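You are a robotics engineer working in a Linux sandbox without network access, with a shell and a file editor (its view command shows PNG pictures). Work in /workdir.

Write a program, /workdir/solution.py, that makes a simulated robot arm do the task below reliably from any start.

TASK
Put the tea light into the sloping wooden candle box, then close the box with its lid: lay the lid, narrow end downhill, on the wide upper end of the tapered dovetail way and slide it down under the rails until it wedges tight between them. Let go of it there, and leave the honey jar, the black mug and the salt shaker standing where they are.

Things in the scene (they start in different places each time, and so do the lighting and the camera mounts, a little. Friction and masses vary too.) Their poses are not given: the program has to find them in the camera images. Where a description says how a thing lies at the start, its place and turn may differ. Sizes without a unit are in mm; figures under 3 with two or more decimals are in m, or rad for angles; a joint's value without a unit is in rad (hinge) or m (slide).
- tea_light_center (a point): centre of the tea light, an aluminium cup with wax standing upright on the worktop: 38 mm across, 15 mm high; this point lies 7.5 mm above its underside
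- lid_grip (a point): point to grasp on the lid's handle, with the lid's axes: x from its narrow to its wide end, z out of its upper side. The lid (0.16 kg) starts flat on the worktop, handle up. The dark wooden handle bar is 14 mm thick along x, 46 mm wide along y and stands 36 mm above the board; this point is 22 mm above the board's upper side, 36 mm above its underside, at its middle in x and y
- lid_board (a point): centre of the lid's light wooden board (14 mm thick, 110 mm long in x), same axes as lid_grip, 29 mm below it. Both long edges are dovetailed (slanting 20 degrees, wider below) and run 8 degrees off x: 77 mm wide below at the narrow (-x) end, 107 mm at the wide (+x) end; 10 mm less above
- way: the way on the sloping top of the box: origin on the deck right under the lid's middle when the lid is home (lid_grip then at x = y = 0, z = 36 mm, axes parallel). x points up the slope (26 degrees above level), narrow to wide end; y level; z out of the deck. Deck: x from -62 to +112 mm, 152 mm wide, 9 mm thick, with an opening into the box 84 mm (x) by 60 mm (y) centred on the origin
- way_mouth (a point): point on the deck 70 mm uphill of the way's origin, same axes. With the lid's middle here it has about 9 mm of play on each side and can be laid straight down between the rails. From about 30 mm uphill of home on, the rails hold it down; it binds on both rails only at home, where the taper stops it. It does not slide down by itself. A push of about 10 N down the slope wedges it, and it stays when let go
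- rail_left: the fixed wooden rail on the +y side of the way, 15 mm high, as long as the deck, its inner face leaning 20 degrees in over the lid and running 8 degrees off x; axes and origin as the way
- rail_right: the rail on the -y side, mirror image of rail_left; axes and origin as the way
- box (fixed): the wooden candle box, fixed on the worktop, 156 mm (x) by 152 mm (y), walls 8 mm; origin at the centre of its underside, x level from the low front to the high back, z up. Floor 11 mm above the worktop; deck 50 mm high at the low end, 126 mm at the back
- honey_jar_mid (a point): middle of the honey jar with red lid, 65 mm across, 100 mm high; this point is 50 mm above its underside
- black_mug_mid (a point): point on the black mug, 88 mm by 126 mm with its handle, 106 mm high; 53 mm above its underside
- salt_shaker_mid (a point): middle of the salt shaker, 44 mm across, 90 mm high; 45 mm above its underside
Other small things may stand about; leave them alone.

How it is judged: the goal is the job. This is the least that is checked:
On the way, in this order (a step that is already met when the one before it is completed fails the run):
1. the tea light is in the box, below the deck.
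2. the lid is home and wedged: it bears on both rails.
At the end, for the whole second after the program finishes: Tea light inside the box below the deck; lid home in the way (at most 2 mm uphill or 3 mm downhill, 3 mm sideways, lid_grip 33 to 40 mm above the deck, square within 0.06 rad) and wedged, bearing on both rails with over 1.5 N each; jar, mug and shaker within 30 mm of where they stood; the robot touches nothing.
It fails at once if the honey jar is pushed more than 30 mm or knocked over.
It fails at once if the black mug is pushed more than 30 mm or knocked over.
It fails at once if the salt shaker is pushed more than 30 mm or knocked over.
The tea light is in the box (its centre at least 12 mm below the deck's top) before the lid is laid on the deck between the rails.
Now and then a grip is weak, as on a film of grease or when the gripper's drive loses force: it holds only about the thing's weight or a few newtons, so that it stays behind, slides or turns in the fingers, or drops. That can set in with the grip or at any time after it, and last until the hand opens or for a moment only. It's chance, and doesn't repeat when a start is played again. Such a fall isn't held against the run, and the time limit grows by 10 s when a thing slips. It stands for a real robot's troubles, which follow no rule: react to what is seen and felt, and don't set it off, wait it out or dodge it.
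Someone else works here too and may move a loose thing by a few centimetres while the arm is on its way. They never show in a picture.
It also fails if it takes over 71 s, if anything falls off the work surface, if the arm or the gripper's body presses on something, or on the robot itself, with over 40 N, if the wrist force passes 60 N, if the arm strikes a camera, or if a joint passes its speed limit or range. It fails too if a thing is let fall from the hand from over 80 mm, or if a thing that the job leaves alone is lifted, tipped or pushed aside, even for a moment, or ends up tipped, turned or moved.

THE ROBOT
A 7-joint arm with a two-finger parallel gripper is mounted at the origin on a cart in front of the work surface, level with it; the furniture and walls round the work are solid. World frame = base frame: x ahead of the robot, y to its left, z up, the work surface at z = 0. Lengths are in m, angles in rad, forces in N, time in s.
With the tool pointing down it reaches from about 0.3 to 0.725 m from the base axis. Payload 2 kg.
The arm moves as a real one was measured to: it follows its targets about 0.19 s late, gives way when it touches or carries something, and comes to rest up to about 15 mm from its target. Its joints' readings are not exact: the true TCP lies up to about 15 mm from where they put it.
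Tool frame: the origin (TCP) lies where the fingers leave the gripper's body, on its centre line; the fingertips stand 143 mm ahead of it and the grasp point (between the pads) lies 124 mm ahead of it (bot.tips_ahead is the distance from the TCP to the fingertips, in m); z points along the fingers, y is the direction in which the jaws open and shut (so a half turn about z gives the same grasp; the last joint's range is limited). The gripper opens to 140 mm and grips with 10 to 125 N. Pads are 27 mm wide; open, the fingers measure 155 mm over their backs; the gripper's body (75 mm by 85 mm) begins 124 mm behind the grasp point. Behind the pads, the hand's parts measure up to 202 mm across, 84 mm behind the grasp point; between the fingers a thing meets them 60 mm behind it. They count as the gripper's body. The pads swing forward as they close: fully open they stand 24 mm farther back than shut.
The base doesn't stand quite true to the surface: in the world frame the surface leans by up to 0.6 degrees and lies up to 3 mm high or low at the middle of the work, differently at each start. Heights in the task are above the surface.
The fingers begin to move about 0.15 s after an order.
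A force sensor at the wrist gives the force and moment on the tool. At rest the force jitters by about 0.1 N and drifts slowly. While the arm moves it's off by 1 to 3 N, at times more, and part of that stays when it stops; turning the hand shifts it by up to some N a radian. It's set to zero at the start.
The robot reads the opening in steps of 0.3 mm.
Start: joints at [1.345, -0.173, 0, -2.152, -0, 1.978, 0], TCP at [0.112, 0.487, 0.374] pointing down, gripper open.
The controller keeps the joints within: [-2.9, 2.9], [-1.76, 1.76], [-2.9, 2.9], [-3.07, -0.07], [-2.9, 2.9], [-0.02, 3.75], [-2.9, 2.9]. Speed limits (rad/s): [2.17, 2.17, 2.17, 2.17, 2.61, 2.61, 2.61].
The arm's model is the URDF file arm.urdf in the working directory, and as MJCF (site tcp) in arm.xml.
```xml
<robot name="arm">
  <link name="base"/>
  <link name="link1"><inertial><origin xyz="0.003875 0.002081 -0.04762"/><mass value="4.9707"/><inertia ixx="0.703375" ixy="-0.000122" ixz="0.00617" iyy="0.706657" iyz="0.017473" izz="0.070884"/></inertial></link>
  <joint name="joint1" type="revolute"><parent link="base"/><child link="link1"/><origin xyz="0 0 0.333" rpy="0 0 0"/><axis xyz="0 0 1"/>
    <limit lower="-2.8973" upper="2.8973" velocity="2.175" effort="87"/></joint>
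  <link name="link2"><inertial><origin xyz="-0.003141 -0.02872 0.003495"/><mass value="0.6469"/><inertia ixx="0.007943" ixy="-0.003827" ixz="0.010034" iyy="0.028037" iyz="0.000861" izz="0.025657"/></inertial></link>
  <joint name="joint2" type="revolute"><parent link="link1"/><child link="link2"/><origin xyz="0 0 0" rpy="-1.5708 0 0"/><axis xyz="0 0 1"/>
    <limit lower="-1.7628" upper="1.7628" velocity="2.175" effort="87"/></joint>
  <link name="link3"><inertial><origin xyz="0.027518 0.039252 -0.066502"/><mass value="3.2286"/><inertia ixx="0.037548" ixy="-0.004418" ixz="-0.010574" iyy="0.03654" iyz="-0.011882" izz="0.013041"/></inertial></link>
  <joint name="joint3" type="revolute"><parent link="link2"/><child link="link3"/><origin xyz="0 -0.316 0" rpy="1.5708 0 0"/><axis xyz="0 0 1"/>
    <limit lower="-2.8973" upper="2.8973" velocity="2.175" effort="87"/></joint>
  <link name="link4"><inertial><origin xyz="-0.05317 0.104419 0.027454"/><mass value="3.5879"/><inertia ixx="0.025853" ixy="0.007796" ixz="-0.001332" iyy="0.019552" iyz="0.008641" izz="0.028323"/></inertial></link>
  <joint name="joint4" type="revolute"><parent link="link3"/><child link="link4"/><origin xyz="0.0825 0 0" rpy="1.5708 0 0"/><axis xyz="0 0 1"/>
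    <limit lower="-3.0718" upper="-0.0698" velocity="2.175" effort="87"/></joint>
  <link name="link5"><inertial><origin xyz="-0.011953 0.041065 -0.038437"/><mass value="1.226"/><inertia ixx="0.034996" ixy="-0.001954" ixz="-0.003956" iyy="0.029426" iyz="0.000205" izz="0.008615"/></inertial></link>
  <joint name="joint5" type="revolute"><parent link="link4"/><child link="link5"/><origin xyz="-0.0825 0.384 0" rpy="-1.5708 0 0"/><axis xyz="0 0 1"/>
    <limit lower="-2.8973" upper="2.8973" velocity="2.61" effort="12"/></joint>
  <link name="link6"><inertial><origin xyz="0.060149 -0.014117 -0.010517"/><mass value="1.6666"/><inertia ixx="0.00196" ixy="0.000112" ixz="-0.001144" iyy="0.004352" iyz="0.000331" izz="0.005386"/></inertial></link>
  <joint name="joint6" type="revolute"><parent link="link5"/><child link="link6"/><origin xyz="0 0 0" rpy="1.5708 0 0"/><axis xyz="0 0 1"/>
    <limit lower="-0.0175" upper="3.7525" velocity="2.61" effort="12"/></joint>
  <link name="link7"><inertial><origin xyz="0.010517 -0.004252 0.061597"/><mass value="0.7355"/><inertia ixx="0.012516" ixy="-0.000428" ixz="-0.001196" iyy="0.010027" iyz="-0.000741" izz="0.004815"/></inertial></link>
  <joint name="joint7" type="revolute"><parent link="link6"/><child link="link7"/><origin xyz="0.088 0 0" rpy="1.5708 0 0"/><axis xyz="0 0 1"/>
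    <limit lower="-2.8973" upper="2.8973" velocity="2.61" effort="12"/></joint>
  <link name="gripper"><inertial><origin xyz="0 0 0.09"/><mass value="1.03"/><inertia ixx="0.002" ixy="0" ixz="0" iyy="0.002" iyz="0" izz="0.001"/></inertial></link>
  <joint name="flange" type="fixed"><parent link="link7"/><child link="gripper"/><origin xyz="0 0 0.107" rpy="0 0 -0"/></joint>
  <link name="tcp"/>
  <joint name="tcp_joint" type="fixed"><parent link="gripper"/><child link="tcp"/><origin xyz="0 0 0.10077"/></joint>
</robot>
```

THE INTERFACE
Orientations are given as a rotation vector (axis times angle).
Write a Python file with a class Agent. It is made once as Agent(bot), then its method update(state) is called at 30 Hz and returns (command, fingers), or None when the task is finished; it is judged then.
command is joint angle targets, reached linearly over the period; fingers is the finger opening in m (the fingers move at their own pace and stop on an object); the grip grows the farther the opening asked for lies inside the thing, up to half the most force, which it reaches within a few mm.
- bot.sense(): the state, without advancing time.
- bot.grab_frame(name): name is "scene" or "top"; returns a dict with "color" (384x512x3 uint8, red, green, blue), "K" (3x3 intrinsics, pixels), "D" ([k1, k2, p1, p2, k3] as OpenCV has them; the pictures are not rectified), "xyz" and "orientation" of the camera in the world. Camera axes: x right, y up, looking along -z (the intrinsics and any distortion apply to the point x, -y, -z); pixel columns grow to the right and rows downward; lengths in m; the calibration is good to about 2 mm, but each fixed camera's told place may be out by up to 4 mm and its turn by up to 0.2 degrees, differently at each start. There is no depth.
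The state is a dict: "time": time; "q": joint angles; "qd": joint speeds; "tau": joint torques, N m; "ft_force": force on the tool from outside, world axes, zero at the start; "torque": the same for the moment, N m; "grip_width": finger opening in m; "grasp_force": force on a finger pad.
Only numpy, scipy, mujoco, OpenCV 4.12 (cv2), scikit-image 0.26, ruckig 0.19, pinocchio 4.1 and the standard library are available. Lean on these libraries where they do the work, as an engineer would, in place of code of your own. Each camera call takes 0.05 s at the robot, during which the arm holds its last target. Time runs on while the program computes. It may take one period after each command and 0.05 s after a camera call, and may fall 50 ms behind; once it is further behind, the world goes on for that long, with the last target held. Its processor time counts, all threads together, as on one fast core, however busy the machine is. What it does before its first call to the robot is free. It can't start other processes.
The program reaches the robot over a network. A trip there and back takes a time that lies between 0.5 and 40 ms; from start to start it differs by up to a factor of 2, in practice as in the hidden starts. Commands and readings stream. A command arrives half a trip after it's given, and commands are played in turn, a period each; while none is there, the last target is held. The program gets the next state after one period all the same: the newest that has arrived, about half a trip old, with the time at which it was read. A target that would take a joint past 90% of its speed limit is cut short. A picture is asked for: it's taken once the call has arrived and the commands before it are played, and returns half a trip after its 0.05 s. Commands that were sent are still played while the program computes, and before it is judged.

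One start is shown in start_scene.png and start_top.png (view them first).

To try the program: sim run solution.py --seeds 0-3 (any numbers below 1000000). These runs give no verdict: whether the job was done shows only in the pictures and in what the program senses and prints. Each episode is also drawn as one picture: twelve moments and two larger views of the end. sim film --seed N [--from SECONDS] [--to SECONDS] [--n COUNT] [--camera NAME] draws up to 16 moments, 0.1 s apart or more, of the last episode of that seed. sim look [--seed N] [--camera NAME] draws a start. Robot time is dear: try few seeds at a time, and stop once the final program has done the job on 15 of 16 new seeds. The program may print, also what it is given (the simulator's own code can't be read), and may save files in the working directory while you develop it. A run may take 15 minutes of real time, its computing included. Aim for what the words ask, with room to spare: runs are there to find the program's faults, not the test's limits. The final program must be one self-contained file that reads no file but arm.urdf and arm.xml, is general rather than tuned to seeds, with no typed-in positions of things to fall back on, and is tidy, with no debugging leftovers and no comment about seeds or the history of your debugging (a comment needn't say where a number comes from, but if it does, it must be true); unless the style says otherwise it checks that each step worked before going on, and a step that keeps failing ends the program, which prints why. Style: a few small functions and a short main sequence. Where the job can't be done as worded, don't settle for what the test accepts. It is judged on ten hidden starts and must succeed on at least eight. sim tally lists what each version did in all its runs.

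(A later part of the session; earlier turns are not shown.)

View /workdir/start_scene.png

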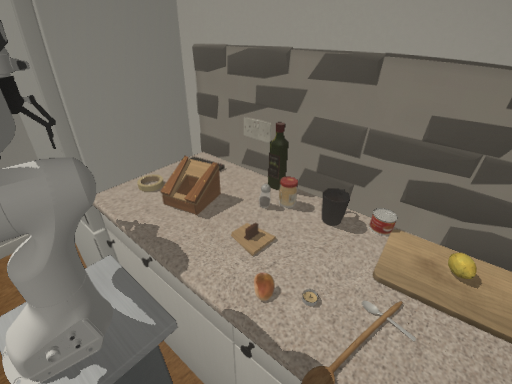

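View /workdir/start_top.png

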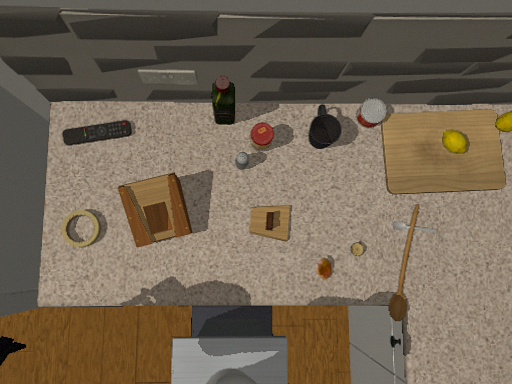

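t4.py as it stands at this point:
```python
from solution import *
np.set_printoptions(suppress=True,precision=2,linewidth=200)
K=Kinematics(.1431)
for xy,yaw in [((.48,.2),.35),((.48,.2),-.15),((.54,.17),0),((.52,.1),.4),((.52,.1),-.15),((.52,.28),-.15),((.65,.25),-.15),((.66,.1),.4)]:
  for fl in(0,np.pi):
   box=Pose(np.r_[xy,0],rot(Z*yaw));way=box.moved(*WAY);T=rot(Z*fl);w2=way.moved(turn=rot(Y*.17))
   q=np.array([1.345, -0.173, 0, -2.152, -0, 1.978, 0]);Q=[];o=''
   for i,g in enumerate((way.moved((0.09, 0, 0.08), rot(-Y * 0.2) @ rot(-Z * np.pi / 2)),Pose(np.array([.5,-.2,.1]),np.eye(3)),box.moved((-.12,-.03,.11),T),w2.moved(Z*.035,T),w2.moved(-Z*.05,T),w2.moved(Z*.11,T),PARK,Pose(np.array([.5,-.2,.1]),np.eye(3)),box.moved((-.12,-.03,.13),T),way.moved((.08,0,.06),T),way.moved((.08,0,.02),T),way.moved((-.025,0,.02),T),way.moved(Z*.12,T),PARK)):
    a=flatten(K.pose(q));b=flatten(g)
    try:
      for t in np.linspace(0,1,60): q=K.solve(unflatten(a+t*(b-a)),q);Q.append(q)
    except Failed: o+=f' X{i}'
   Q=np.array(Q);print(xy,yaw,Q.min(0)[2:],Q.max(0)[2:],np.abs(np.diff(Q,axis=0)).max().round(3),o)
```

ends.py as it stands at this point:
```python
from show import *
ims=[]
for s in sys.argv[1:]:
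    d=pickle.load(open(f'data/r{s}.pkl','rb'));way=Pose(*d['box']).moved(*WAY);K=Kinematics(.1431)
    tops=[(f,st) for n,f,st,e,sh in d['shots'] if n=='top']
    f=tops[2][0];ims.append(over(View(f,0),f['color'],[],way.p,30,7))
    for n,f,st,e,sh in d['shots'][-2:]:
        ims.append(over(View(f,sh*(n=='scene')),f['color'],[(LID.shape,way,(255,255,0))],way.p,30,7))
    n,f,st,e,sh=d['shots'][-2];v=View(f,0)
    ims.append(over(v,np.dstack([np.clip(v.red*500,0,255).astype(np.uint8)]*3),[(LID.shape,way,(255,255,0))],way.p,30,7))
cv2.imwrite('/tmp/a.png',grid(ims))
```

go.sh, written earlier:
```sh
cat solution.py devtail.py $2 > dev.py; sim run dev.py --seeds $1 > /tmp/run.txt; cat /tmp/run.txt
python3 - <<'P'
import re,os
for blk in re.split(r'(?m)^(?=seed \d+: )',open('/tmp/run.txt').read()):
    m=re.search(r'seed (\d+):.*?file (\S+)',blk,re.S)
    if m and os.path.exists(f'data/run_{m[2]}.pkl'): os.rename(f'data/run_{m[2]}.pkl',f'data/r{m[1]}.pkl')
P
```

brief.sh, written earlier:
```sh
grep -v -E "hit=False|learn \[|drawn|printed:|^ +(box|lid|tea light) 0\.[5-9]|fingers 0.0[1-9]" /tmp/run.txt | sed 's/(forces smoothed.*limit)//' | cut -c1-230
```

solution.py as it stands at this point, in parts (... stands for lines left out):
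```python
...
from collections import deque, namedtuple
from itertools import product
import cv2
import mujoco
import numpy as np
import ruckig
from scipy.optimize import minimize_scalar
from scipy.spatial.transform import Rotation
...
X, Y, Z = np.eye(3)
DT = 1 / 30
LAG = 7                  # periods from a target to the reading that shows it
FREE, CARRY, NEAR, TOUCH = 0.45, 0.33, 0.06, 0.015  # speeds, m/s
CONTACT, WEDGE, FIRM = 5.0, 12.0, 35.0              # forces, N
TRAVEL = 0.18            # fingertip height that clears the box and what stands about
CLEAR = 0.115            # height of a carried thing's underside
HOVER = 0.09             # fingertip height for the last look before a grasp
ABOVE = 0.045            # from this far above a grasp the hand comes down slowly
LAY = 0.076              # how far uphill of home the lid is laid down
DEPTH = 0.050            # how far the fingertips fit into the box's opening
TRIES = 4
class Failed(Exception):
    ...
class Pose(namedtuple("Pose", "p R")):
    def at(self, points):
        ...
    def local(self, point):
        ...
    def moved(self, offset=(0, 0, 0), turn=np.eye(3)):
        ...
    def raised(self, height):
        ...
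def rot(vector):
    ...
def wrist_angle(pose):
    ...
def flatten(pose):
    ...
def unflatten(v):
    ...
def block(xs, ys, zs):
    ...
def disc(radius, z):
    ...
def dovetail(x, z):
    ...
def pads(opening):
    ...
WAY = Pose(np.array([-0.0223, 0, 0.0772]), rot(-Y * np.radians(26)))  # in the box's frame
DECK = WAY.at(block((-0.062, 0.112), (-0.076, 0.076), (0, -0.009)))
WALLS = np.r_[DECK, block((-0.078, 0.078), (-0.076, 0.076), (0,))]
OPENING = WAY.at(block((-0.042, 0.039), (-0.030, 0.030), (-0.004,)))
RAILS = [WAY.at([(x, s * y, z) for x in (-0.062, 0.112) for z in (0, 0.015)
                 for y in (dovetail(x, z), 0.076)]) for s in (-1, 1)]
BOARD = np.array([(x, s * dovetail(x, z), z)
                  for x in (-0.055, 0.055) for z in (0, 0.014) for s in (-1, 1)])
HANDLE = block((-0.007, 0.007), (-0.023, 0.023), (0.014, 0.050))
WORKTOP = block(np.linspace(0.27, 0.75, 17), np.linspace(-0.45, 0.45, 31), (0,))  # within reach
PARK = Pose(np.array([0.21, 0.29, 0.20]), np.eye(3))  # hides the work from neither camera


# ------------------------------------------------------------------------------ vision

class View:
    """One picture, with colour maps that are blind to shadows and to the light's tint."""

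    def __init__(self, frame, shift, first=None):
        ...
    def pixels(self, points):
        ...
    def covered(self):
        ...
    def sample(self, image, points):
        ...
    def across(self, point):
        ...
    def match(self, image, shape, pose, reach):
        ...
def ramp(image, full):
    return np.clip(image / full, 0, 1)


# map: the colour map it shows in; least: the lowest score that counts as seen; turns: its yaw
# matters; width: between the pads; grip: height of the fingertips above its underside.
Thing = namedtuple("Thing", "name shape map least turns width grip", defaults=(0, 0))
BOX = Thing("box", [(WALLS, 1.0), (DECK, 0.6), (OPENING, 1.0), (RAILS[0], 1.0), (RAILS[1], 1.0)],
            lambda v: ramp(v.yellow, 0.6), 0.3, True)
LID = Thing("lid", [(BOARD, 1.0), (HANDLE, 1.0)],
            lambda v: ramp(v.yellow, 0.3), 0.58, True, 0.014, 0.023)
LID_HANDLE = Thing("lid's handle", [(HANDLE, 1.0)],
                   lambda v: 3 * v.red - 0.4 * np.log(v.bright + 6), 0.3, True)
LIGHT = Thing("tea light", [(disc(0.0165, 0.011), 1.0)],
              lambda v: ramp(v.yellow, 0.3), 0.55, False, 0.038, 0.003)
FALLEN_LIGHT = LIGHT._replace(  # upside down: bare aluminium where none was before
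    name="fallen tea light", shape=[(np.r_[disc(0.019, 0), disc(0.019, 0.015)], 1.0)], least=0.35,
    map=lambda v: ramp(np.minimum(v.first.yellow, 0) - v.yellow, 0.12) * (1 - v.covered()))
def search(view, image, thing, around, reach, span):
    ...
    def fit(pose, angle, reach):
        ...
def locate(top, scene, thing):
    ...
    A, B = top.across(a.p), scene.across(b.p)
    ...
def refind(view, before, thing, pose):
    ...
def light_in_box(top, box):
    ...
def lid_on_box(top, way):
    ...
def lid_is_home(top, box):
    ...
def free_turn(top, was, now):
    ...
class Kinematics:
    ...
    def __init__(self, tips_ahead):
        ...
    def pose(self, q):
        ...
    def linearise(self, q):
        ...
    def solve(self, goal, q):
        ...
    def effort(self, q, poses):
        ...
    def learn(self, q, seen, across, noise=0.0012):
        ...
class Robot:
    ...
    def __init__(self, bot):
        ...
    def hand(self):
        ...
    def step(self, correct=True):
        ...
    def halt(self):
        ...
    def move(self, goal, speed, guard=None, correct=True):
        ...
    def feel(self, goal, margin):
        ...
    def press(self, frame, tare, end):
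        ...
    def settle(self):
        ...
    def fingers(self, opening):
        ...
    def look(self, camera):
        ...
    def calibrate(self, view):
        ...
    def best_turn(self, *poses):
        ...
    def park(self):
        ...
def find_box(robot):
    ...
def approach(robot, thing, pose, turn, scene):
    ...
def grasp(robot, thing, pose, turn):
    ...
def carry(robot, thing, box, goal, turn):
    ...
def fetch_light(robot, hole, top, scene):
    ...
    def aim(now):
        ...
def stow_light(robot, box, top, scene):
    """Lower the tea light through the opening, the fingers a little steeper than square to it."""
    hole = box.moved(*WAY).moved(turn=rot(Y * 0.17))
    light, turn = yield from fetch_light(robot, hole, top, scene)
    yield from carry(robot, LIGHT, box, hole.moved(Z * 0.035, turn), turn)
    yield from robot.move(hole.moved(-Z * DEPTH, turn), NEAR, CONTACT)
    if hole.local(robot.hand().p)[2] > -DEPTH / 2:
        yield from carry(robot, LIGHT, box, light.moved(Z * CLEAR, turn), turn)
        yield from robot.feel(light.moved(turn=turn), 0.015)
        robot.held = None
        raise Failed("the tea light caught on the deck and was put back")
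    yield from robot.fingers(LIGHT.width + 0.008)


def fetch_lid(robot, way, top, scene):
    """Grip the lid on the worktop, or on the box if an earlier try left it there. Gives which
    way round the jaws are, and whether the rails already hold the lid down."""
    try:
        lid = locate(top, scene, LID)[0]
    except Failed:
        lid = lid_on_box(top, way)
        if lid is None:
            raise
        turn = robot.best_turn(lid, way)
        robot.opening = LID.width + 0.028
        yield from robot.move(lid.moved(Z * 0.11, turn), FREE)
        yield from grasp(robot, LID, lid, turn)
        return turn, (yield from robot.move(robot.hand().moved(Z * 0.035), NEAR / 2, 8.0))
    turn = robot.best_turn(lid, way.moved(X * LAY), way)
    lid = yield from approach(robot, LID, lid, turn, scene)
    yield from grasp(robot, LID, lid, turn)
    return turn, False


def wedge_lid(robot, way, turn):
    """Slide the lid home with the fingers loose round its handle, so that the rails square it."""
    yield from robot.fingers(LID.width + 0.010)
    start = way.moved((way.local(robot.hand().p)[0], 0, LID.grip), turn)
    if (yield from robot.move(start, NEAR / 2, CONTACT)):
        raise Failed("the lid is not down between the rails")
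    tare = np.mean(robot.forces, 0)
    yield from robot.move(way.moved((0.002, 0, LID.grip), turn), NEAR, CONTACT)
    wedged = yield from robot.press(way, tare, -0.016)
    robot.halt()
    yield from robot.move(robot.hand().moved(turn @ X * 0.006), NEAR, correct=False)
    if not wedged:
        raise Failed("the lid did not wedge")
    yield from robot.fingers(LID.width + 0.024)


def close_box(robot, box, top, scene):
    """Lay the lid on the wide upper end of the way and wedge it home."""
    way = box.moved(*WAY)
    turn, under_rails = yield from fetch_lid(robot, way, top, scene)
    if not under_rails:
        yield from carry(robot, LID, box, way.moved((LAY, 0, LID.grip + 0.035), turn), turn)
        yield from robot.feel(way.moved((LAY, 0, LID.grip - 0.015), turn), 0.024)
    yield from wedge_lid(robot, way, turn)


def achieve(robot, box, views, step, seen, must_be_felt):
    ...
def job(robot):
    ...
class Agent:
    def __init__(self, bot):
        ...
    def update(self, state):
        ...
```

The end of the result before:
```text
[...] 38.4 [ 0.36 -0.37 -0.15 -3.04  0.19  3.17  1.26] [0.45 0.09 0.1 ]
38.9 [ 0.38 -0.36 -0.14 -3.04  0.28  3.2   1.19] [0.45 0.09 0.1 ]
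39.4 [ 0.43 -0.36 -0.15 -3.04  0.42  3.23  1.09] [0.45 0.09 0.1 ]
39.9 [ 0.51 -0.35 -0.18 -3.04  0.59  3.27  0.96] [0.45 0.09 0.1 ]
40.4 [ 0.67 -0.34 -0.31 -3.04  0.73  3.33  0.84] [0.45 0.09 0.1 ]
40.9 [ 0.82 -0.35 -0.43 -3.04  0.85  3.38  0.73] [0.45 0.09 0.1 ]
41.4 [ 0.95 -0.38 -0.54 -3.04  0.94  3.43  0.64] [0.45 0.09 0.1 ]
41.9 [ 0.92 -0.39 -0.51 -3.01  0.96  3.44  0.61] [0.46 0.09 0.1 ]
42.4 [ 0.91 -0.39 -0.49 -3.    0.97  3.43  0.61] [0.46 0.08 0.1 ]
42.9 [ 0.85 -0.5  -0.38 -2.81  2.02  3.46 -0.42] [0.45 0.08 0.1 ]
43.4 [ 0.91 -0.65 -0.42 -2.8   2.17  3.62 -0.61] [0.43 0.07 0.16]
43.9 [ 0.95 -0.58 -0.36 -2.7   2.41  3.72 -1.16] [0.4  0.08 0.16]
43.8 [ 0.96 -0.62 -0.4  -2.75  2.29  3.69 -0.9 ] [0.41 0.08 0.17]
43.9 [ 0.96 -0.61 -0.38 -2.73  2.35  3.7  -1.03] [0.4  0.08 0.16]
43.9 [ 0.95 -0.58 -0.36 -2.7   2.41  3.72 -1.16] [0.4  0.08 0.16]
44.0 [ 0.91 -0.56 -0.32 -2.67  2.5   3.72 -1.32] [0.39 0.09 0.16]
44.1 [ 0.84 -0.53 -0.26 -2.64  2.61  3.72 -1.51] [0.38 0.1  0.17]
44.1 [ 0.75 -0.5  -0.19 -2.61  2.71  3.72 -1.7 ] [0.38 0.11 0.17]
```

```bash
cd /workdir; python3 - <<'E'
s=open('solution.py').read()
a=s.index('def wedge_lid(');b=s.index('def close_box(')
s=s[:a]+'''def wedge_lid(robot, way, turn):
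    """Slide the lid home with the fingers loose round its handle, so that the rails square it.
    The hand stands steeper on the way, and pushes low on the handle with one fingertip."""
    height = LID.grip + 0.003
    yield from robot.fingers(LID.width + 0.014)
    start = way.moved((way.local(robot.hand().p)[0], 0, height), turn)
    if (yield from robot.move(start, NEAR / 2, CONTACT)):
        raise Failed("the lid is not down between the rails")
    tare = np.mean(robot.forces, 0)
    yield from robot.move(way.moved(Z * height, STEEPER @ turn), NEAR, CONTACT)
    wedged = yield from robot.press(way, tare, -0.018)
    robot.halt()
    yield from robot.move(robot.hand().moved(turn @ X * 0.005), NEAR, correct=False)
    if not wedged:
        raise Failed("the lid did not wedge")
    yield from robot.fingers(LID.width + 0.028)


'''+s[b:]
s=s.replace("moved(turn=rot(Y * 0.17))","moved(turn=STEEPER)")
s=s.replace('''  # hides the work from neither camera
''','''  # hides the work from neither camera
STEEPER = rot(Y * 0.2)  # from square to the deck toward upright: spares the elbow at a near box
''')
s=s.replace("way.moved(X * LAY), way)","way.moved(X * LAY), way.moved(turn=STEEPER))")
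open('solution.py','w').write(s)
E
cat > t4.py <<'E'
from solution import *
np.set_printoptions(suppress=True,precision=2,linewidth=200)
K=Kinematics(.1431)
for r,az,yaw in product((.47,.495,.55,.71),(.1,.3,.5),(-.2,.1,.45)):
  out=''
  for fl in(0,np.pi):
   box=Pose(np.r_[r*np.cos(az),r*np.sin(az),0],rot(Z*yaw));way=box.moved(*WAY);T=rot(Z*fl);w2=way.moved(turn=STEEPER)
   q=np.array([1.345, -0.173, 0, -2.152, -0, 1.978, 0]);Q=[];o=''
   for i,g in enumerate((way.moved((0.09, 0, 0.08), rot(-Y * 0.2) @ rot(-Z * np.pi / 2)),Pose(np.array([.5,-.2,.18]),T),Pose(np.array([.5,-.2,.1]),T),box.moved((-.12,-.03,.118),T),w2.moved(Z*.035,T),w2.moved(-Z*.05,T),w2.moved(Z*.10,T),PARK.moved(turn=T),Pose(np.array([.5,-.2,.1]),T),box.moved((-.12,-.03,.138),T),way.moved((.076,0,.06),T),way.moved((.076,0,.02),T),way.moved((0,0,.026),STEEPER@T),way.moved((-.04,0,.015),STEEPER@T),way.moved((0,0,.026),STEEPER@T),way.moved((.015,0,.10),STEEPER@T),PARK.moved(turn=T))):
    a=flatten(K.pose(q));b=flatten(g)
    try:
      for t in np.linspace(0,1,40): q=K.solve(unflatten(a+t*(b-a)),q);Q.append(q)
    except Failed: o+=f' X{i}'
   Q=np.array(Q);j=Q[:,3].argmin();out+=f" | q4 {Q[j,3]:.2f}@{j//40:2d} q6 {Q[:,5].max():.2f} q5 {np.abs(Q[:,4]).max():.2f} q3 {np.abs(Q[:,2]).max():.2f} q7 {np.abs(Q[:,6]).max():.2f}{o}"
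  print(r,az,yaw,out)
E
python3 t4.py
```

```text
0.47 0.1 -0.2  | q4 -2.92@ 0 q6 2.90 q5 0.74 q3 0.22 q7 1.97 | q4 -2.92@ 0 q6 2.90 q5 0.74 q3 0.13 q7 2.52
0.47 0.1 0.1  | q4 -3.00@ 0 q6 3.05 q5 0.35 q3 0.26 q7 1.97 | q4 -3.00@ 0 q6 3.05 q5 0.35 q3 0.16 q7 2.54
0.47 0.1 0.45  | q4 -3.00@ 0 q6 2.93 q5 0.44 q3 0.30 q7 2.20 | q4 -3.00@ 0 q6 2.93 q5 0.44 q3 0.28 q7 2.55
0.47 0.3 -0.2  | q4 -2.86@13 q6 2.84 q5 0.87 q3 0.22 q7 1.97 | q4 -2.86@14 q6 2.84 q5 0.87 q3 0.14 q7 2.63
0.47 0.3 0.1  | q4 -2.95@ 1 q6 2.98 q5 0.59 q3 0.25 q7 1.97 | q4 -2.95@ 1 q6 2.98 q5 0.59 q3 0.16 q7 2.54
0.47 0.3 0.45  | q4 -2.99@ 0 q6 3.03 q5 0.22 q3 0.28 q7 1.97 | q4 -2.99@ 0 q6 3.03 q5 0.22 q3 0.20 q7 2.54
0.47 0.5 -0.2  | q4 -2.82@ 1 q6 2.77 q5 0.89 q3 0.24 q7 1.97 | q4 -2.82@ 1 q6 2.77 q5 0.89 q3 0.16 q7 2.86
0.47 0.5 0.1  | q4 -2.91@ 1 q6 2.87 q5 0.81 q3 0.26 q7 1.97 | q4 -2.91@ 1 q6 2.87 q5 0.81 q3 0.16 q7 2.54
0.47 0.5 0.45  | q4 -2.99@ 0 q6 3.04 q5 0.32 q3 0.28 q7 1.97 | q4 -2.99@ 0 q6 3.04 q5 0.32 q3 0.17 q7 2.54
0.495 0.1 -0.2  | q4 -2.86@ 0 q6 2.92 q5 0.79 q3 0.21 q7 1.97 | q4 -2.86@ 0 q6 2.92 q5 0.79 q3 0.13 q7 2.52
0.495 0.1 0.1  | q4 -2.94@ 0 q6 3.08 q5 0.35 q3 0.25 q7 1.97 | q4 -2.94@ 0 q6 3.08 q5 0.35 q3 0.16 q7 2.54
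0.495 0.1 0.45  | q4 -2.95@ 0 q6 2.95 q5 0.53 q3 0.29 q7 2.25 | q4 -2.95@ 0 q6 2.95 q5 0.53 q3 0.29 q7 2.55
0.495 0.3 -0.2  | q4 -2.79@13 q6 2.83 q5 0.91 q3 0.22 q7 1.97 | q4 -2.79@13 q6 2.83 q5 0.91 q3 0.14 q7 2.64
0.495 0.3 0.1  | q4 -2.88@ 0 q6 3.01 q5 0.64 q3 0.25 q7 1.97 | q4 -2.88@ 0 q6 3.01 q5 0.64 q3 0.16 q7 2.54
0.495 0.3 0.45  | q4 -2.93@ 0 q6 3.06 q5 0.22 q3 0.27 q7 1.97 | q4 -2.93@ 0 q6 3.06 q5 0.22 q3 0.20 q7 2.55
0.495 0.5 -0.2  | q4 -2.76@ 1 q6 2.76 q5 0.91 q3 0.23 q7 1.97 | q4 -2.76@ 1 q6 2.76 q5 0.91 q3 0.16 q7 2.87
0.495 0.5 0.1  | q4 -2.85@ 1 q6 2.86 q5 0.86 q3 0.25 q7 1.97 | q4 -2.85@ 1 q6 2.86 q5 0.86 q3 0.16 q7 2.54
0.495 0.5 0.45  | q4 -2.92@ 1 q6 3.07 q5 0.32 q3 0.27 q7 1.97 | q4 -2.92@ 1 q6 3.07 q5 0.32 q3 0.17 q7 2.54
0.55 0.1 -0.2  | q4 -2.75@ 8 q6 2.93 q5 0.86 q3 0.18 q7 1.97 | q4 -2.75@ 8 q6 2.93 q5 0.86 q3 0.12 q7 2.52
0.55 0.1 0.1  | q4 -2.81@ 0 q6 3.11 q5 0.35 q3 0.24 q7 1.97 | q4 -2.81@ 0 q6 3.11 q5 0.35 q3 0.16 q7 2.54
0.55 0.1 0.45  | q4 -2.84@ 0 q6 2.94 q5 0.73 q3 0.29 q7 2.33 | q4 -2.84@ 0 q6 2.94 q5 0.73 q3 0.29 q7 2.56
0.55 0.3 -0.2  | q4 -2.75@ 8 q6 2.79 q5 0.95 q3 0.20 q7 1.97 | q4 -2.75@ 8 q6 2.79 q5 0.95 q3 0.14 q7 2.62
0.55 0.3 0.1  | q4 -2.75@ 8 q6 3.02 q5 0.72 q3 0.22 q7 1.97 | q4 -2.75@ 8 q6 3.02 q5 0.72 q3 0.15 q7 2.53
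0.55 0.3 0.45  | q4 -2.79@ 0 q6 3.08 q5 0.36 q3 0.25 q7 1.97 | q4 -2.79@ 0 q6 3.08 q5 0.36 q3 0.21 q7 2.55
0.55 0.5 -0.2  | q4 -2.75@ 8 q6 2.72 q5 0.94 q3 0.22 q7 1.97 | q4 -2.75@ 8 q6 2.72 q5 0.94 q3 0.16 q7 2.87
0.55 0.5 0.1  | q4 -2.75@ 8 q6 2.85 q5 0.92 q3 0.23 q7 1.97 | q4 -2.75@ 8 q6 2.85 q5 0.92 q3 0.16 q7 2.54
0.55 0.5 0.45  | q4 -2.77@ 1 q6 3.10 q5 0.33 q3 0.26 q7 1.97 | q4 -2.77@ 1 q6 3.10 q5 0.33 q3 0.17 q7 2.54
0.71 0.1 -0.2  | q4 -2.75@ 8 q6 2.88 q5 0.72 q3 0.10 q7 1.96 | q4 -2.75@ 8 q6 2.88 q5 0.72 q3 0.10 q7 2.53
0.71 0.1 0.1  | q4 -2.75@ 8 q6 3.03 q5 0.30 q3 0.09 q7 1.96 | q4 -2.75@ 8 q6 3.03 q5 0.30 q3 0.10 q7 2.52
0.71 0.1 0.45  | q4 -2.75@ 8 q6 2.84 q5 0.81 q3 0.17 q7 2.29 | q4 -2.75@ 8 q6 2.84 q5 0.81 q3 0.17 q7 2.54
0.71 0.3 -0.2  | q4 -2.75@ 8 q6 2.71 q5 0.83 q3 0.14 q7 1.96 | q4 -2.75@ 8 q6 2.71 q5 0.83 q3 0.13 q7 2.55
0.71 0.3 0.1  | q4 -2.75@ 8 q6 2.95 q5 0.58 q3 0.10 q7 1.96 | q4 -2.75@ 8 q6 2.95 q5 0.58 q3 0.10 q7 2.52
0.71 0.3 0.45  | q4 -2.75@ 8 q6 2.98 q5 0.52 q3 0.12 q7 1.96 | q4 -2.75@ 8 q6 2.98 q5 0.52 q3 0.12 q7 2.53
0.71 0.5 -0.2  | q4 -2.75@ 8 q6 2.59 q5 0.84 q3 0.18 q7 1.96 | q4 -2.75@ 8 q6 2.59 q5 0.84 q3 0.17 q7 2.67
0.71 0.5 0.1  | q4 -2.75@ 8 q6 2.80 q5 0.80 q3 0.16 q7 1.96 | q4 -2.75@ 8 q6 2.80 q5 0.80 q3 0.14 q7 2.55
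0.71 0.5 0.45  | q4 -2.75@ 8 q6 3.03 q5 0.27 q3 0.10 q7 1.96 | q4 -2.75@ 8 q6 3.03 q5 0.27 q3 0.09 q7 2.52
```

```bash
cd /workdir; for s in 1001 26 12; do bash go.sh $s >/dev/null; tail -14 /tmp/run.txt | grep -v -e drawn -e "1 run"; grep peaks /tmp/run.txt|cut -c75-; done; python3 ends.py 1001 26 12; sim film --seed 1001 --from 34 --to 42 --n 8
```

View /tmp/a.png

```text
     28.8 fingers 0.000 -> 11.3 62N err=[-0.5  0.2 -0.6] [0.5 0.9 0.1] F=[ 0.2 -0.7  2.5]
     33.6- 34.5 v0.06 hit=False off=[ 1.9 -0.2 -2.7] way=[74.1  0.2 29.3] F=[-1.  -0.8 -2.1] w=11.3
     34.5- 35.5 v0.015 hit=True off=[-0.8 -0.1 15. ] way=[76.8  0.1 23. ] F=[-1.9 -0.5  4.1] w=11.3
     36.0 fingers 0.028 -> 28.1 0N err=[0. 0. 0.] [0. 0. 0.] F=[-0.4 -1.   0. ]
     36.0- 36.5 v0.03 hit=False off=[-0.1  0.2 -3.5] way=[77.8 -0.2 22.5] F=[-1.  -0.9 -1. ] w=28.1
     36.5- 38.6 v0.06 hit=False off=[-0.4  0.4  0.3] way=[ 0.5 -0.4 26.2] F=[ 0.1 -0.6  0.1] w=28.1
     38.6- 40.7 press True way=[-8.   0.5 24.6] F=[12.1  0.3  0.5] w=28.1
     41.5 fingers 0.042 -> 41.9 0N err=[3.5 0.  0.7] [0.8 7.  0.5] F=[ 0.3 -0.5 -0. ]
      lid's handle 0.40 [466.1  93.7  80.2] d=[-37.7  -1.7  -0. ] turn=0.8
      on box: [ 2.3 -1.7 -0. ]
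    The tea light is in the box and the lid is wedged home.
    file 485_102 t 43.7 [-4.4  1.8  1.1 -9.4  9.1 -6.9 -0.   2.1 -1.3  1.4]
: {'wrist_N': 11.42, 'joint_speed': 0.66}; upsets: ['tea_light was moved 31 mm at 4.8 s']
     28.4 fingers 0.000 -> 11.3 62N err=[ 0.2 -0.8  1.2] [ 0.5  0.  -3.4] F=[-0.3  0.4  2.9]
     34.2- 35.1 v0.06 hit=False off=[-0.1 -0.1 -2.7] way=[75.9 -0.1 29.3] F=[-0.6  0.  -1.8] w=11.3
     35.1- 36.0 v0.015 hit=True off=[-0.8  0.9 13.7] way=[75.2  0.9 21.7] F=[-3.2  0.1  6.9] w=11.3
     36.5 fingers 0.028 -> 28.1 0N err=[0. 0. 0.] [0. 0. 0.] F=[-0.2  0.  -0.5]
     36.5- 37.0 v0.03 hit=False off=[ 0.2  1.2 -3.9] way=[76.6  1.2 22.1] F=[-1.  -0.  -0.9] w=28.1
     37.0- 39.1 v0.06 hit=False off=[0.2 0.5 0.2] way=[ 0.3  0.5 26.2] F=[ 0.2  0.5 -0.3] w=28.1
     39.1- 41.2 press True way=[-9.9  0.3 24.5] F=[12.1 -0.8  0.7] w=28.1
     42.0 fingers 0.042 -> 41.9 0N err=[-3.5  0.   0.8] [ 2.8 -6.5 -0.5] F=[ 0.1  0.  -0.1]
      lid's handle 0.67 [457.7 190.4  75.2] d=[-38.9  -1.3   0. ] turn=0.3
      on box: [ 1.1 -1.3  0. ]
    The tea light is in the box and the lid is wedged home.
    file 478_197 t 44.0 [ -0.2   5.2   3.1  -7.6   5.8 -11.4   0.   -0.2   3.1   0.3]
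: {'wrist_N': 11.54, 'joint_speed': 0.67}
     26.5 fingers 0.000 -> 11.5 62N err=[-0.  -1.   0.8] [-1.2  0.4  0. ] F=[-0.4  0.8  2.2]
     31.8- 32.7 v0.06 hit=False off=[ 2.2  1.  -3.4] way=[73.8 -1.  28.6] F=[-1.1  0.1 -2.3] w=11.5
     32.7- 33.8 v0.015 hit=True off=[-0.5 -1.1 14.7] way=[76.5  1.1 22.7] F=[-2.1  0.2  3.9] w=11.5
     34.3 fingers 0.028 -> 28.1 0N err=[0. 0. 0.] [0. 0. 0.] F=[-0.5  0.6  0.4]
     34.3- 34.8 v0.03 hit=False off=[-0.1 -1.  -3.8] way=[77.5  1.  22.2] F=[-0.7  0.1 -0.6] w=28.1
     34.8- 36.9 v0.06 hit=False off=[-0.4 -0.5  0.6] way=[ 0.5  0.5 26.5] F=[0.4 0.1 0. ] w=28.1
     36.9- 38.8 press True way=[-10.2  -0.5  24.9] F=[12.  -1.4  0.6] w=28.1
     39.6 fingers 0.042 -> 41.9 0N err=[ 3.7 -0.3  0.9] [-3.9  5.   0.4] F=[0.4 0.2 0.3]
      lid's handle 0.79 [527.4 194.8  77. ] d=[-39.5  -1.3  -0. ] turn=0.1
      on box: [ 0.5 -1.3 -0. ]
    The tea light is in the box and the lid is wedged home.
    file 549_195 t 41.7 [ -0.7   4.4   1.2  -5.    3.4 -13.1  -0.    1.2   3.1  -0.8]
: {'wrist_N': 11.53, 'joint_speed': 0.71}
picture: /workdir/pics/part_2_1001.png
```

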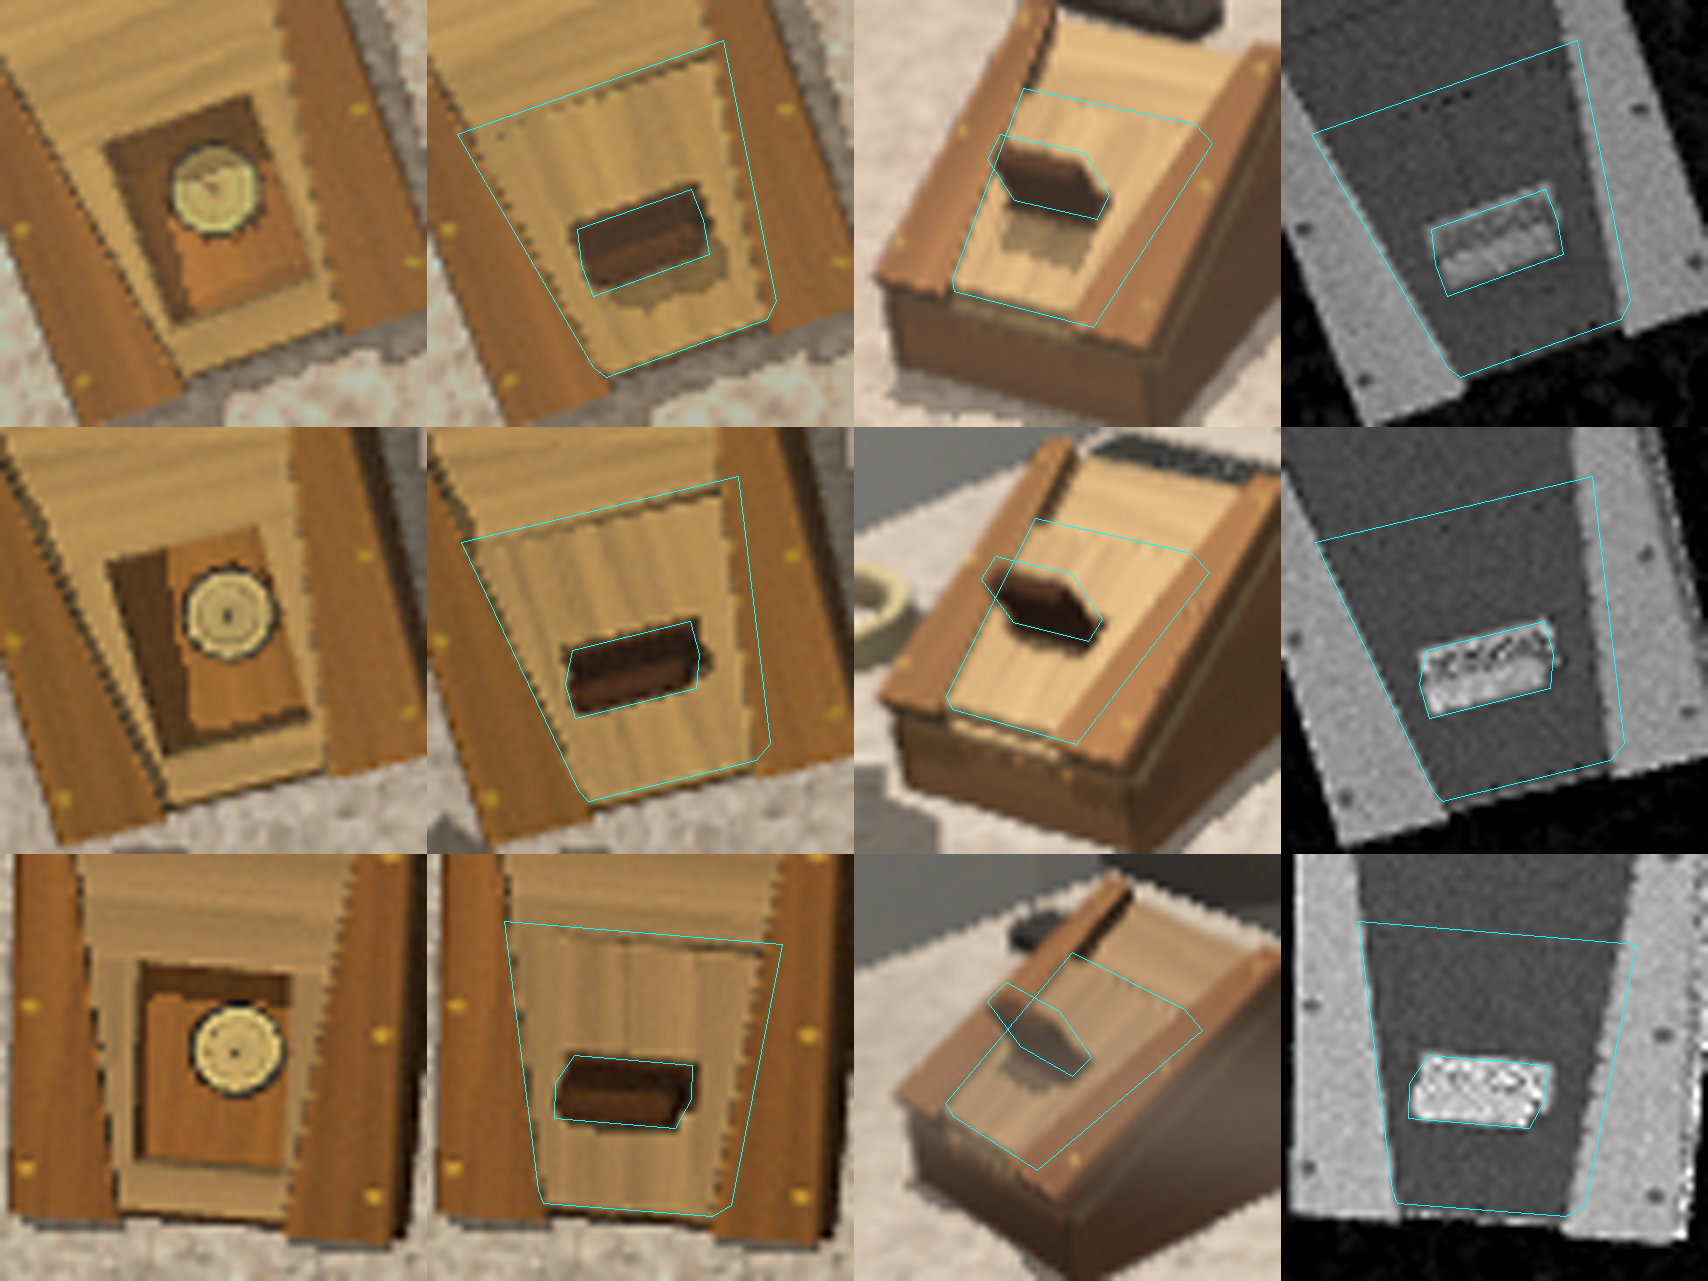

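```bash
cd /workdir; sed -i 's/np.log(v.bright + 6), 0.3, True/np.log(v.bright + 6), 0.2, True/' solution.py; awk 'length>100' solution.py; (sim run solution.py --seeds 2000-2007; sim run solution.py --seeds 2008-2015) | sed 's/(forces smoothed.*limit)//' | grep -v printed: | tee /tmp/final.txt | grep -v drawn
python3 - <<'E'
import re,cv2,numpy as np
fs=re.findall(r'picture: (\S+)',open('/tmp/final.txt').read());ims=[]
for f in fs:
    im=cv2.imread(f)[675:,:600][80:380,60:560].copy();cv2.putText(im,f[-8:-4],(5,22),0,.7,(255,255,255),2);ims.append(im)
cv2.imwrite('/tmp/a.png',np.vstack([np.hstack(ims[i:i+4]) for i in range(0,16,4)]))
E
```

View /tmp/a.png

```text
seed 2000: ran (47.76 s, 0.24 s of it while the program computed)
  peaks : {'wrist_N': 12.08, 'joint_speed': 0.62}; upsets: ['tea_light was moved 18 mm at 4.7 s']
    The tea light is in the box and the lid is wedged home.
seed 2001: ran (43.96 s, 0.28 s of it while the program computed)
  peaks : {'wrist_N': 11.27, 'joint_speed': 0.6}
    The tea light is in the box and the lid is wedged home.
seed 2002: ran (44.3 s, 0.33 s of it while the program computed)
  peaks : {'wrist_N': 11.5, 'joint_speed': 0.75}
    The tea light is in the box and the lid is wedged home.
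seed 2003: ran (44.34 s, 0.25 s of it while the program computed)
  peaks : {'wrist_N': 11.66, 'joint_speed': 0.61}
    The tea light is in the box and the lid is wedged home.
seed 2004: ran (46.83 s, 0.28 s of it while the program computed)
  peaks : {'wrist_N': 11.67, 'joint_speed': 0.67}; upsets: ['tea_light was moved 35 mm at 4.4 s']
    The tea light is in the box and the lid is wedged home.
seed 2005: ran (44.35 s, 0.27 s of it while the program computed)
  peaks : {'wrist_N': 11.78, 'joint_speed': 0.59}; upsets: ['tea_light was moved 27 mm at 5.1 s']
    The tea light is in the box and the lid is wedged home.
seed 2006: ran (45.24 s, 0.27 s of it while the program computed)
  peaks : {'wrist_N': 11.56, 'joint_speed': 0.73}; upsets: ['tea_light was moved 24 mm at 4.8 s']
    The tea light is in the box and the lid is wedged home.
seed 2007: ran (49.72 s, 0.26 s of it while the program computed)
  peaks : {'wrist_N': 11.14, 'joint_speed': 0.63}; upsets: ['tea_light was moved 34 mm at 5.0 s']
    The tea light is in the box and the lid is wedged home.
8 run
seed 2008: ran (44.48 s, 0.23 s of it while the program computed)
  peaks : {'wrist_N': 11.51, 'joint_speed': 0.69}
    The tea light is in the box and the lid is wedged home.
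seed 2009: ran (43.97 s, 0.25 s of it while the program computed)
  peaks : {'wrist_N': 11.43, 'joint_speed': 0.6}; upsets: ['tea_light was moved 31 mm at 4.2 s']
    The tea light is in the box and the lid is wedged home.
seed 2010: ran (43.63 s, 0.23 s of it while the program computed)
  peaks : {'wrist_N': 21.31, 'joint_speed': 0.71}
    The tea light is in the box and the lid is wedged home.
seed 2011: ran (48.49 s, 0.25 s of it while the program computed)
  peaks : {'wrist_N': 11.47, 'joint_speed': 0.7}; upsets: ['tea_light was moved 30 mm at 4.9 s']
    The tea light is in the box and the lid is wedged home.
seed 2012: ran (43.79 s, 0.31 s of it while the program computed)
  peaks : {'wrist_N': 11.72, 'joint_speed': 0.57}
    The tea light is in the box and the lid is wedged home.
seed 2013: ran (45.0 s, 0.31 s of it while the program computed)
  peaks : {'wrist_N': 11.41, 'joint_speed': 0.59}; upsets: ['tea_light was moved 24 mm at 4.6 s']
    The tea light is in the box and the lid is wedged home.
seed 2014: ran (44.85 s, 0.28 s of it while the program computed)
  peaks : {'wrist_N': 11.31, 'joint_speed': 0.73}; upsets: ['tea_light was moved 28 mm at 4.9 s']
    The tea light is in the box and the lid is wedged home.
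seed 2015: ran (45.75 s, 0.27 s of it while the program computed)
  peaks : {'wrist_N': 11.98, 'joint_speed': 0.52}; upsets: ['tea_light was moved 31 mm at 4.8 s']
    The tea light is in the box and the lid is wedged home.
8 run
```

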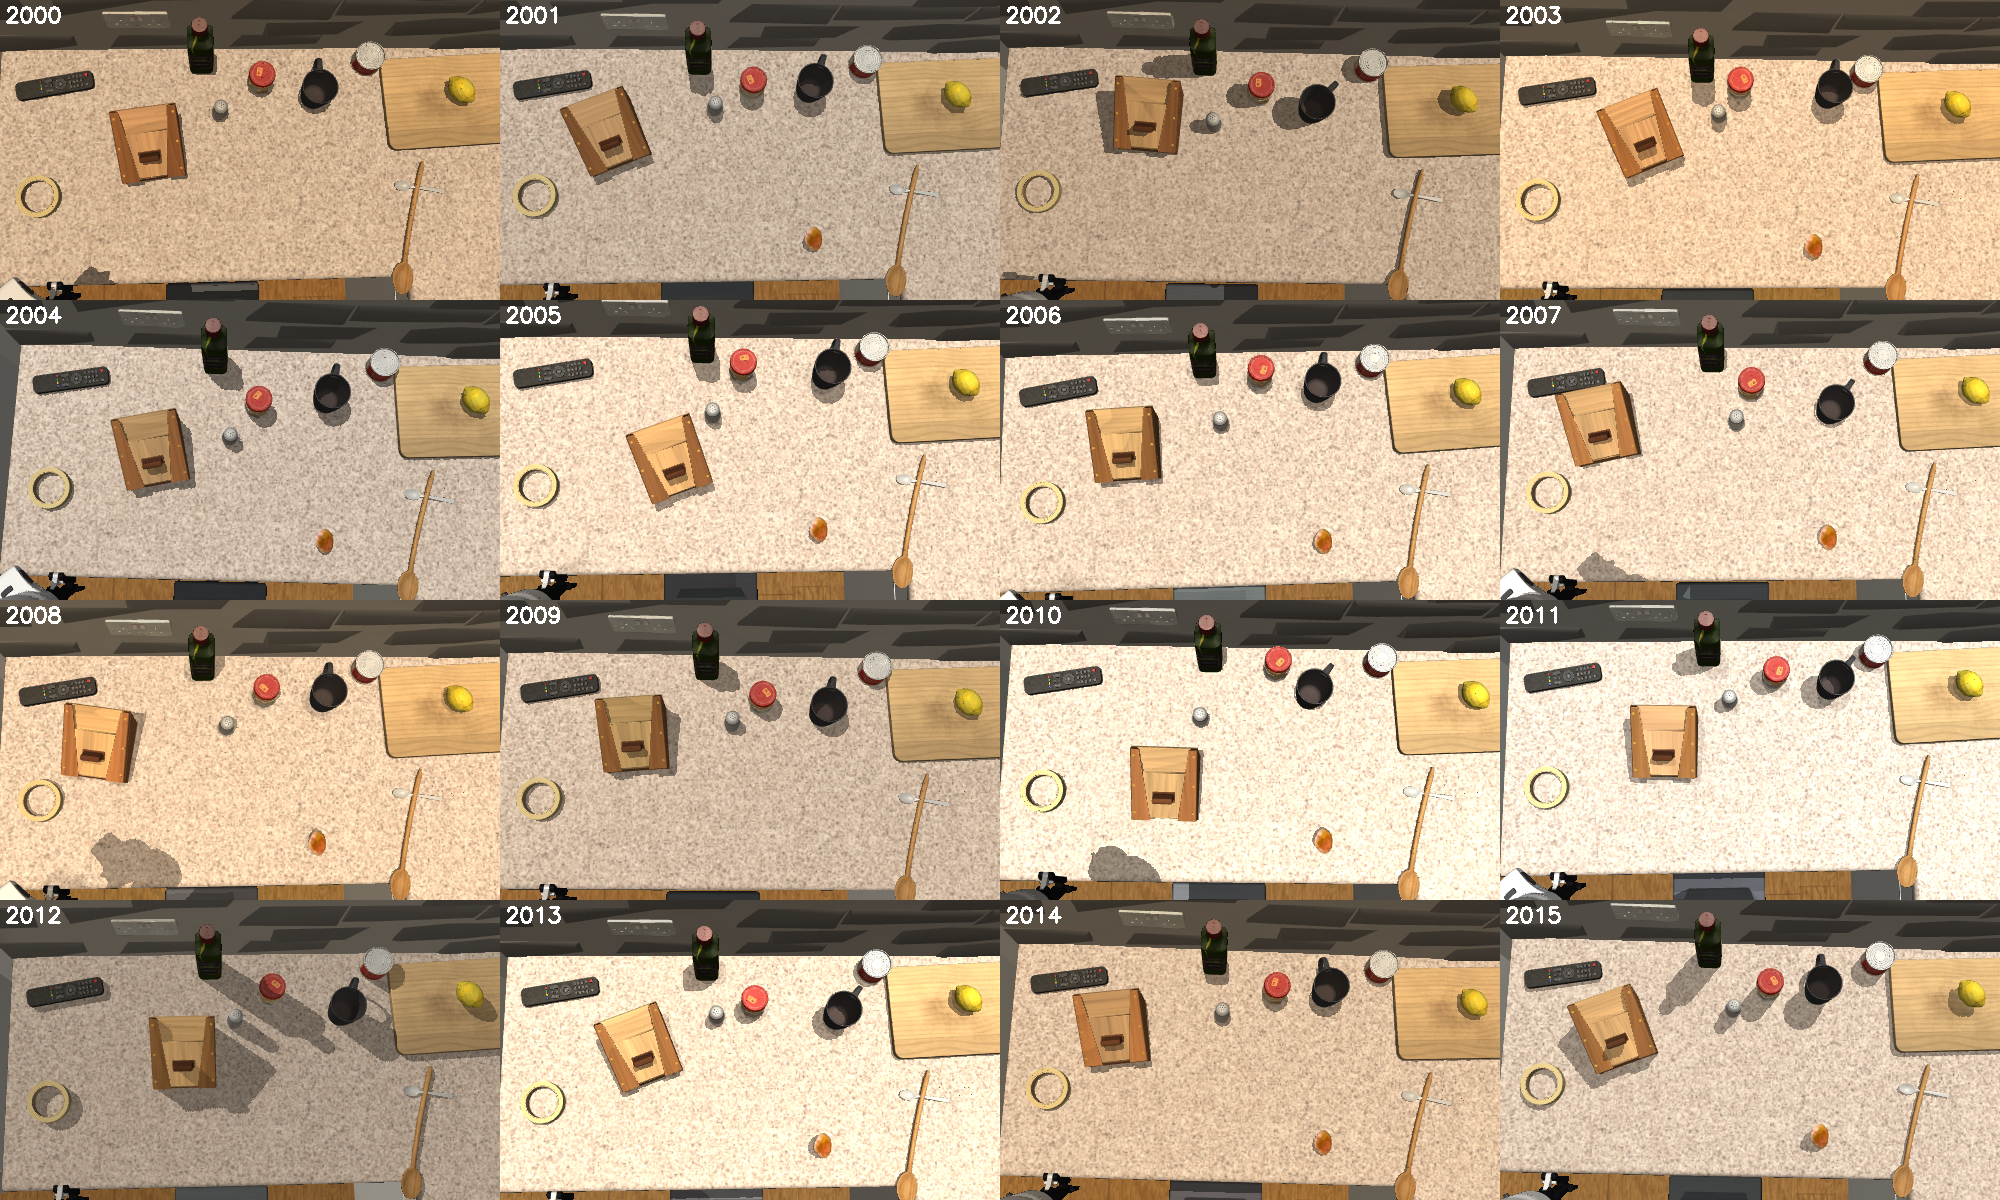

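```bash
cd /workdir; sim film --seed 2010 --from 8 --to 40 --n 16; sim tally | tail -25; mkdir -p dev; mv probe.py exp?.py t?.py d?.py drop.py dev.py devtail.py diff.py ends.py show.py vision.py go.sh brief.sh data looks dev/; rm -rf __pycache__; ls; wc -l solution.py; grep -n -i -E "seed|debug|pickle|open\(" solution.py
```

View /workdir/pics/part_3_2010.png

```text
picture: /workdir/pics/part_3_2010.png
versions 1-8: 42 runs
version 9, dev.py: 4 runs, on seeds 1,6,9,12; peak wrist force 6 N, highest fall 0 mm, largest shift of a thing to be left alone 0 mm
version 10, dev.py: 3 runs, on seeds 14-16; peak wrist force 7 N, highest fall 85 mm, largest shift of a thing to be left alone 0 mm
version 11, dev.py: 2 runs, on seeds 17-18; peak wrist force 12 N, highest fall 82 mm, largest shift of a thing to be left alone 0 mm
version 12, dev.py: 2 runs, on seeds 19-20; peak wrist force 15 N, highest fall 8 mm, largest shift of a thing to be left alone 0 mm
version 13, dev.py: 3 runs, on seeds 14-16; peak wrist force 13 N, highest fall 103 mm, largest shift of a thing to be left alone 0 mm
version 14, dev.py: 2 runs, on seeds 21-22; peak wrist force 13 N, highest fall 34 mm, largest shift of a thing to be left alone 0 mm
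version 15, dev.py: 2 runs, on seeds 23-24; peak wrist force 12 N, highest fall 33 mm, largest shift of a thing to be left alone 0 mm
version 16, dev.py: 6 runs, on seeds 8,23,25-28; peak wrist force 13 N, highest fall 8 mm, largest shift of a thing to be left alone 0 mm
version 17, solution.py: 8 runs, on seeds 1000-1007; peak wrist force 14 N, highest fall 9 mm, largest shift of a thing to be left alone 0 mm
version 18, dev.py: 1 runs, on seeds 1001; peak wrist force 11 N, highest fall 3 mm, largest shift of a thing to be left alone 0 mm
version 19, dev.py: 3 runs, on seeds 12,26,1001; peak wrist force 12 N, highest fall 6 mm, largest shift of a thing to be left alone 0 mm
version 20, solution.py as it stands: 16 runs, on seeds 2000-2015; peak wrist force 21 N, highest fall 10 mm, largest shift of a thing to be left alone 0 mm
arm.urdf
arm.xml
dev
pics
solution.py
start_scene.png
start_top.png
633 solution.py
```

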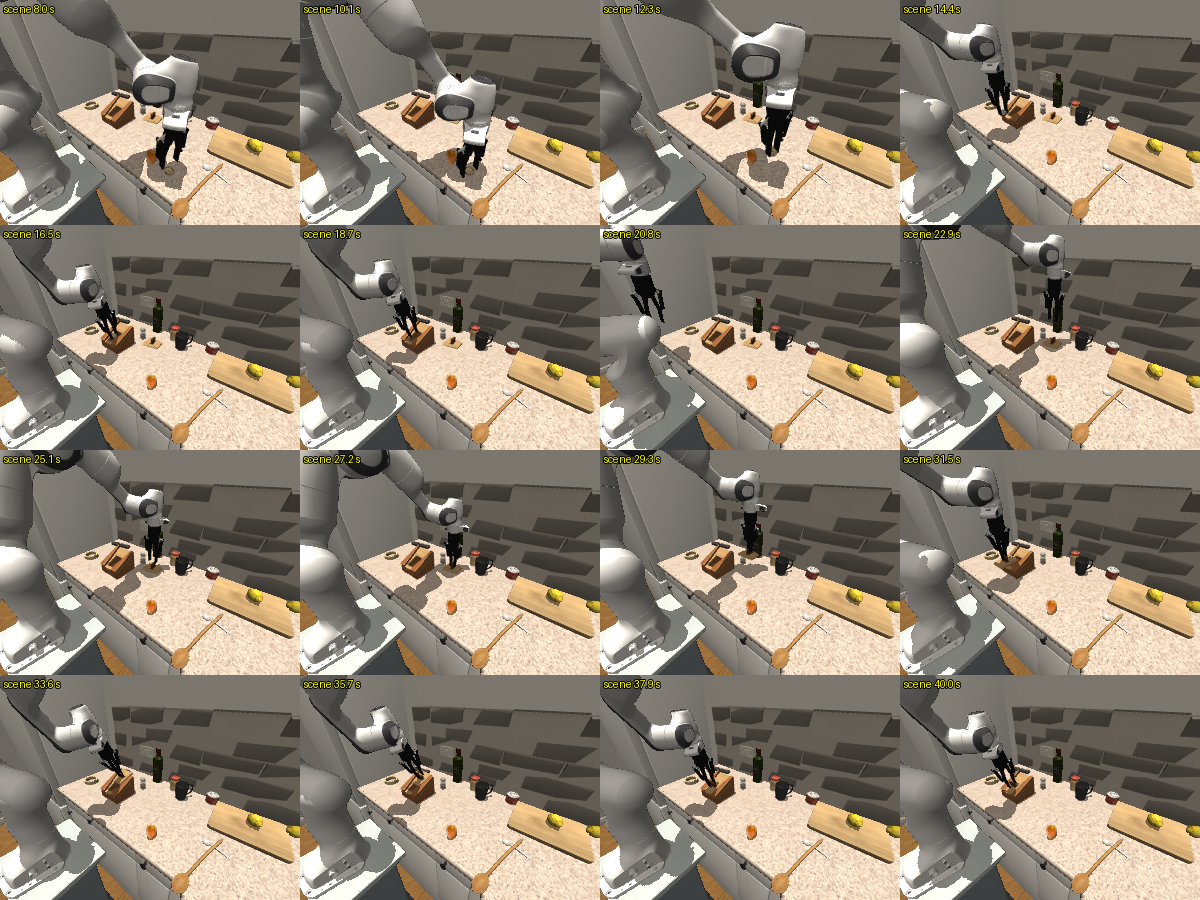

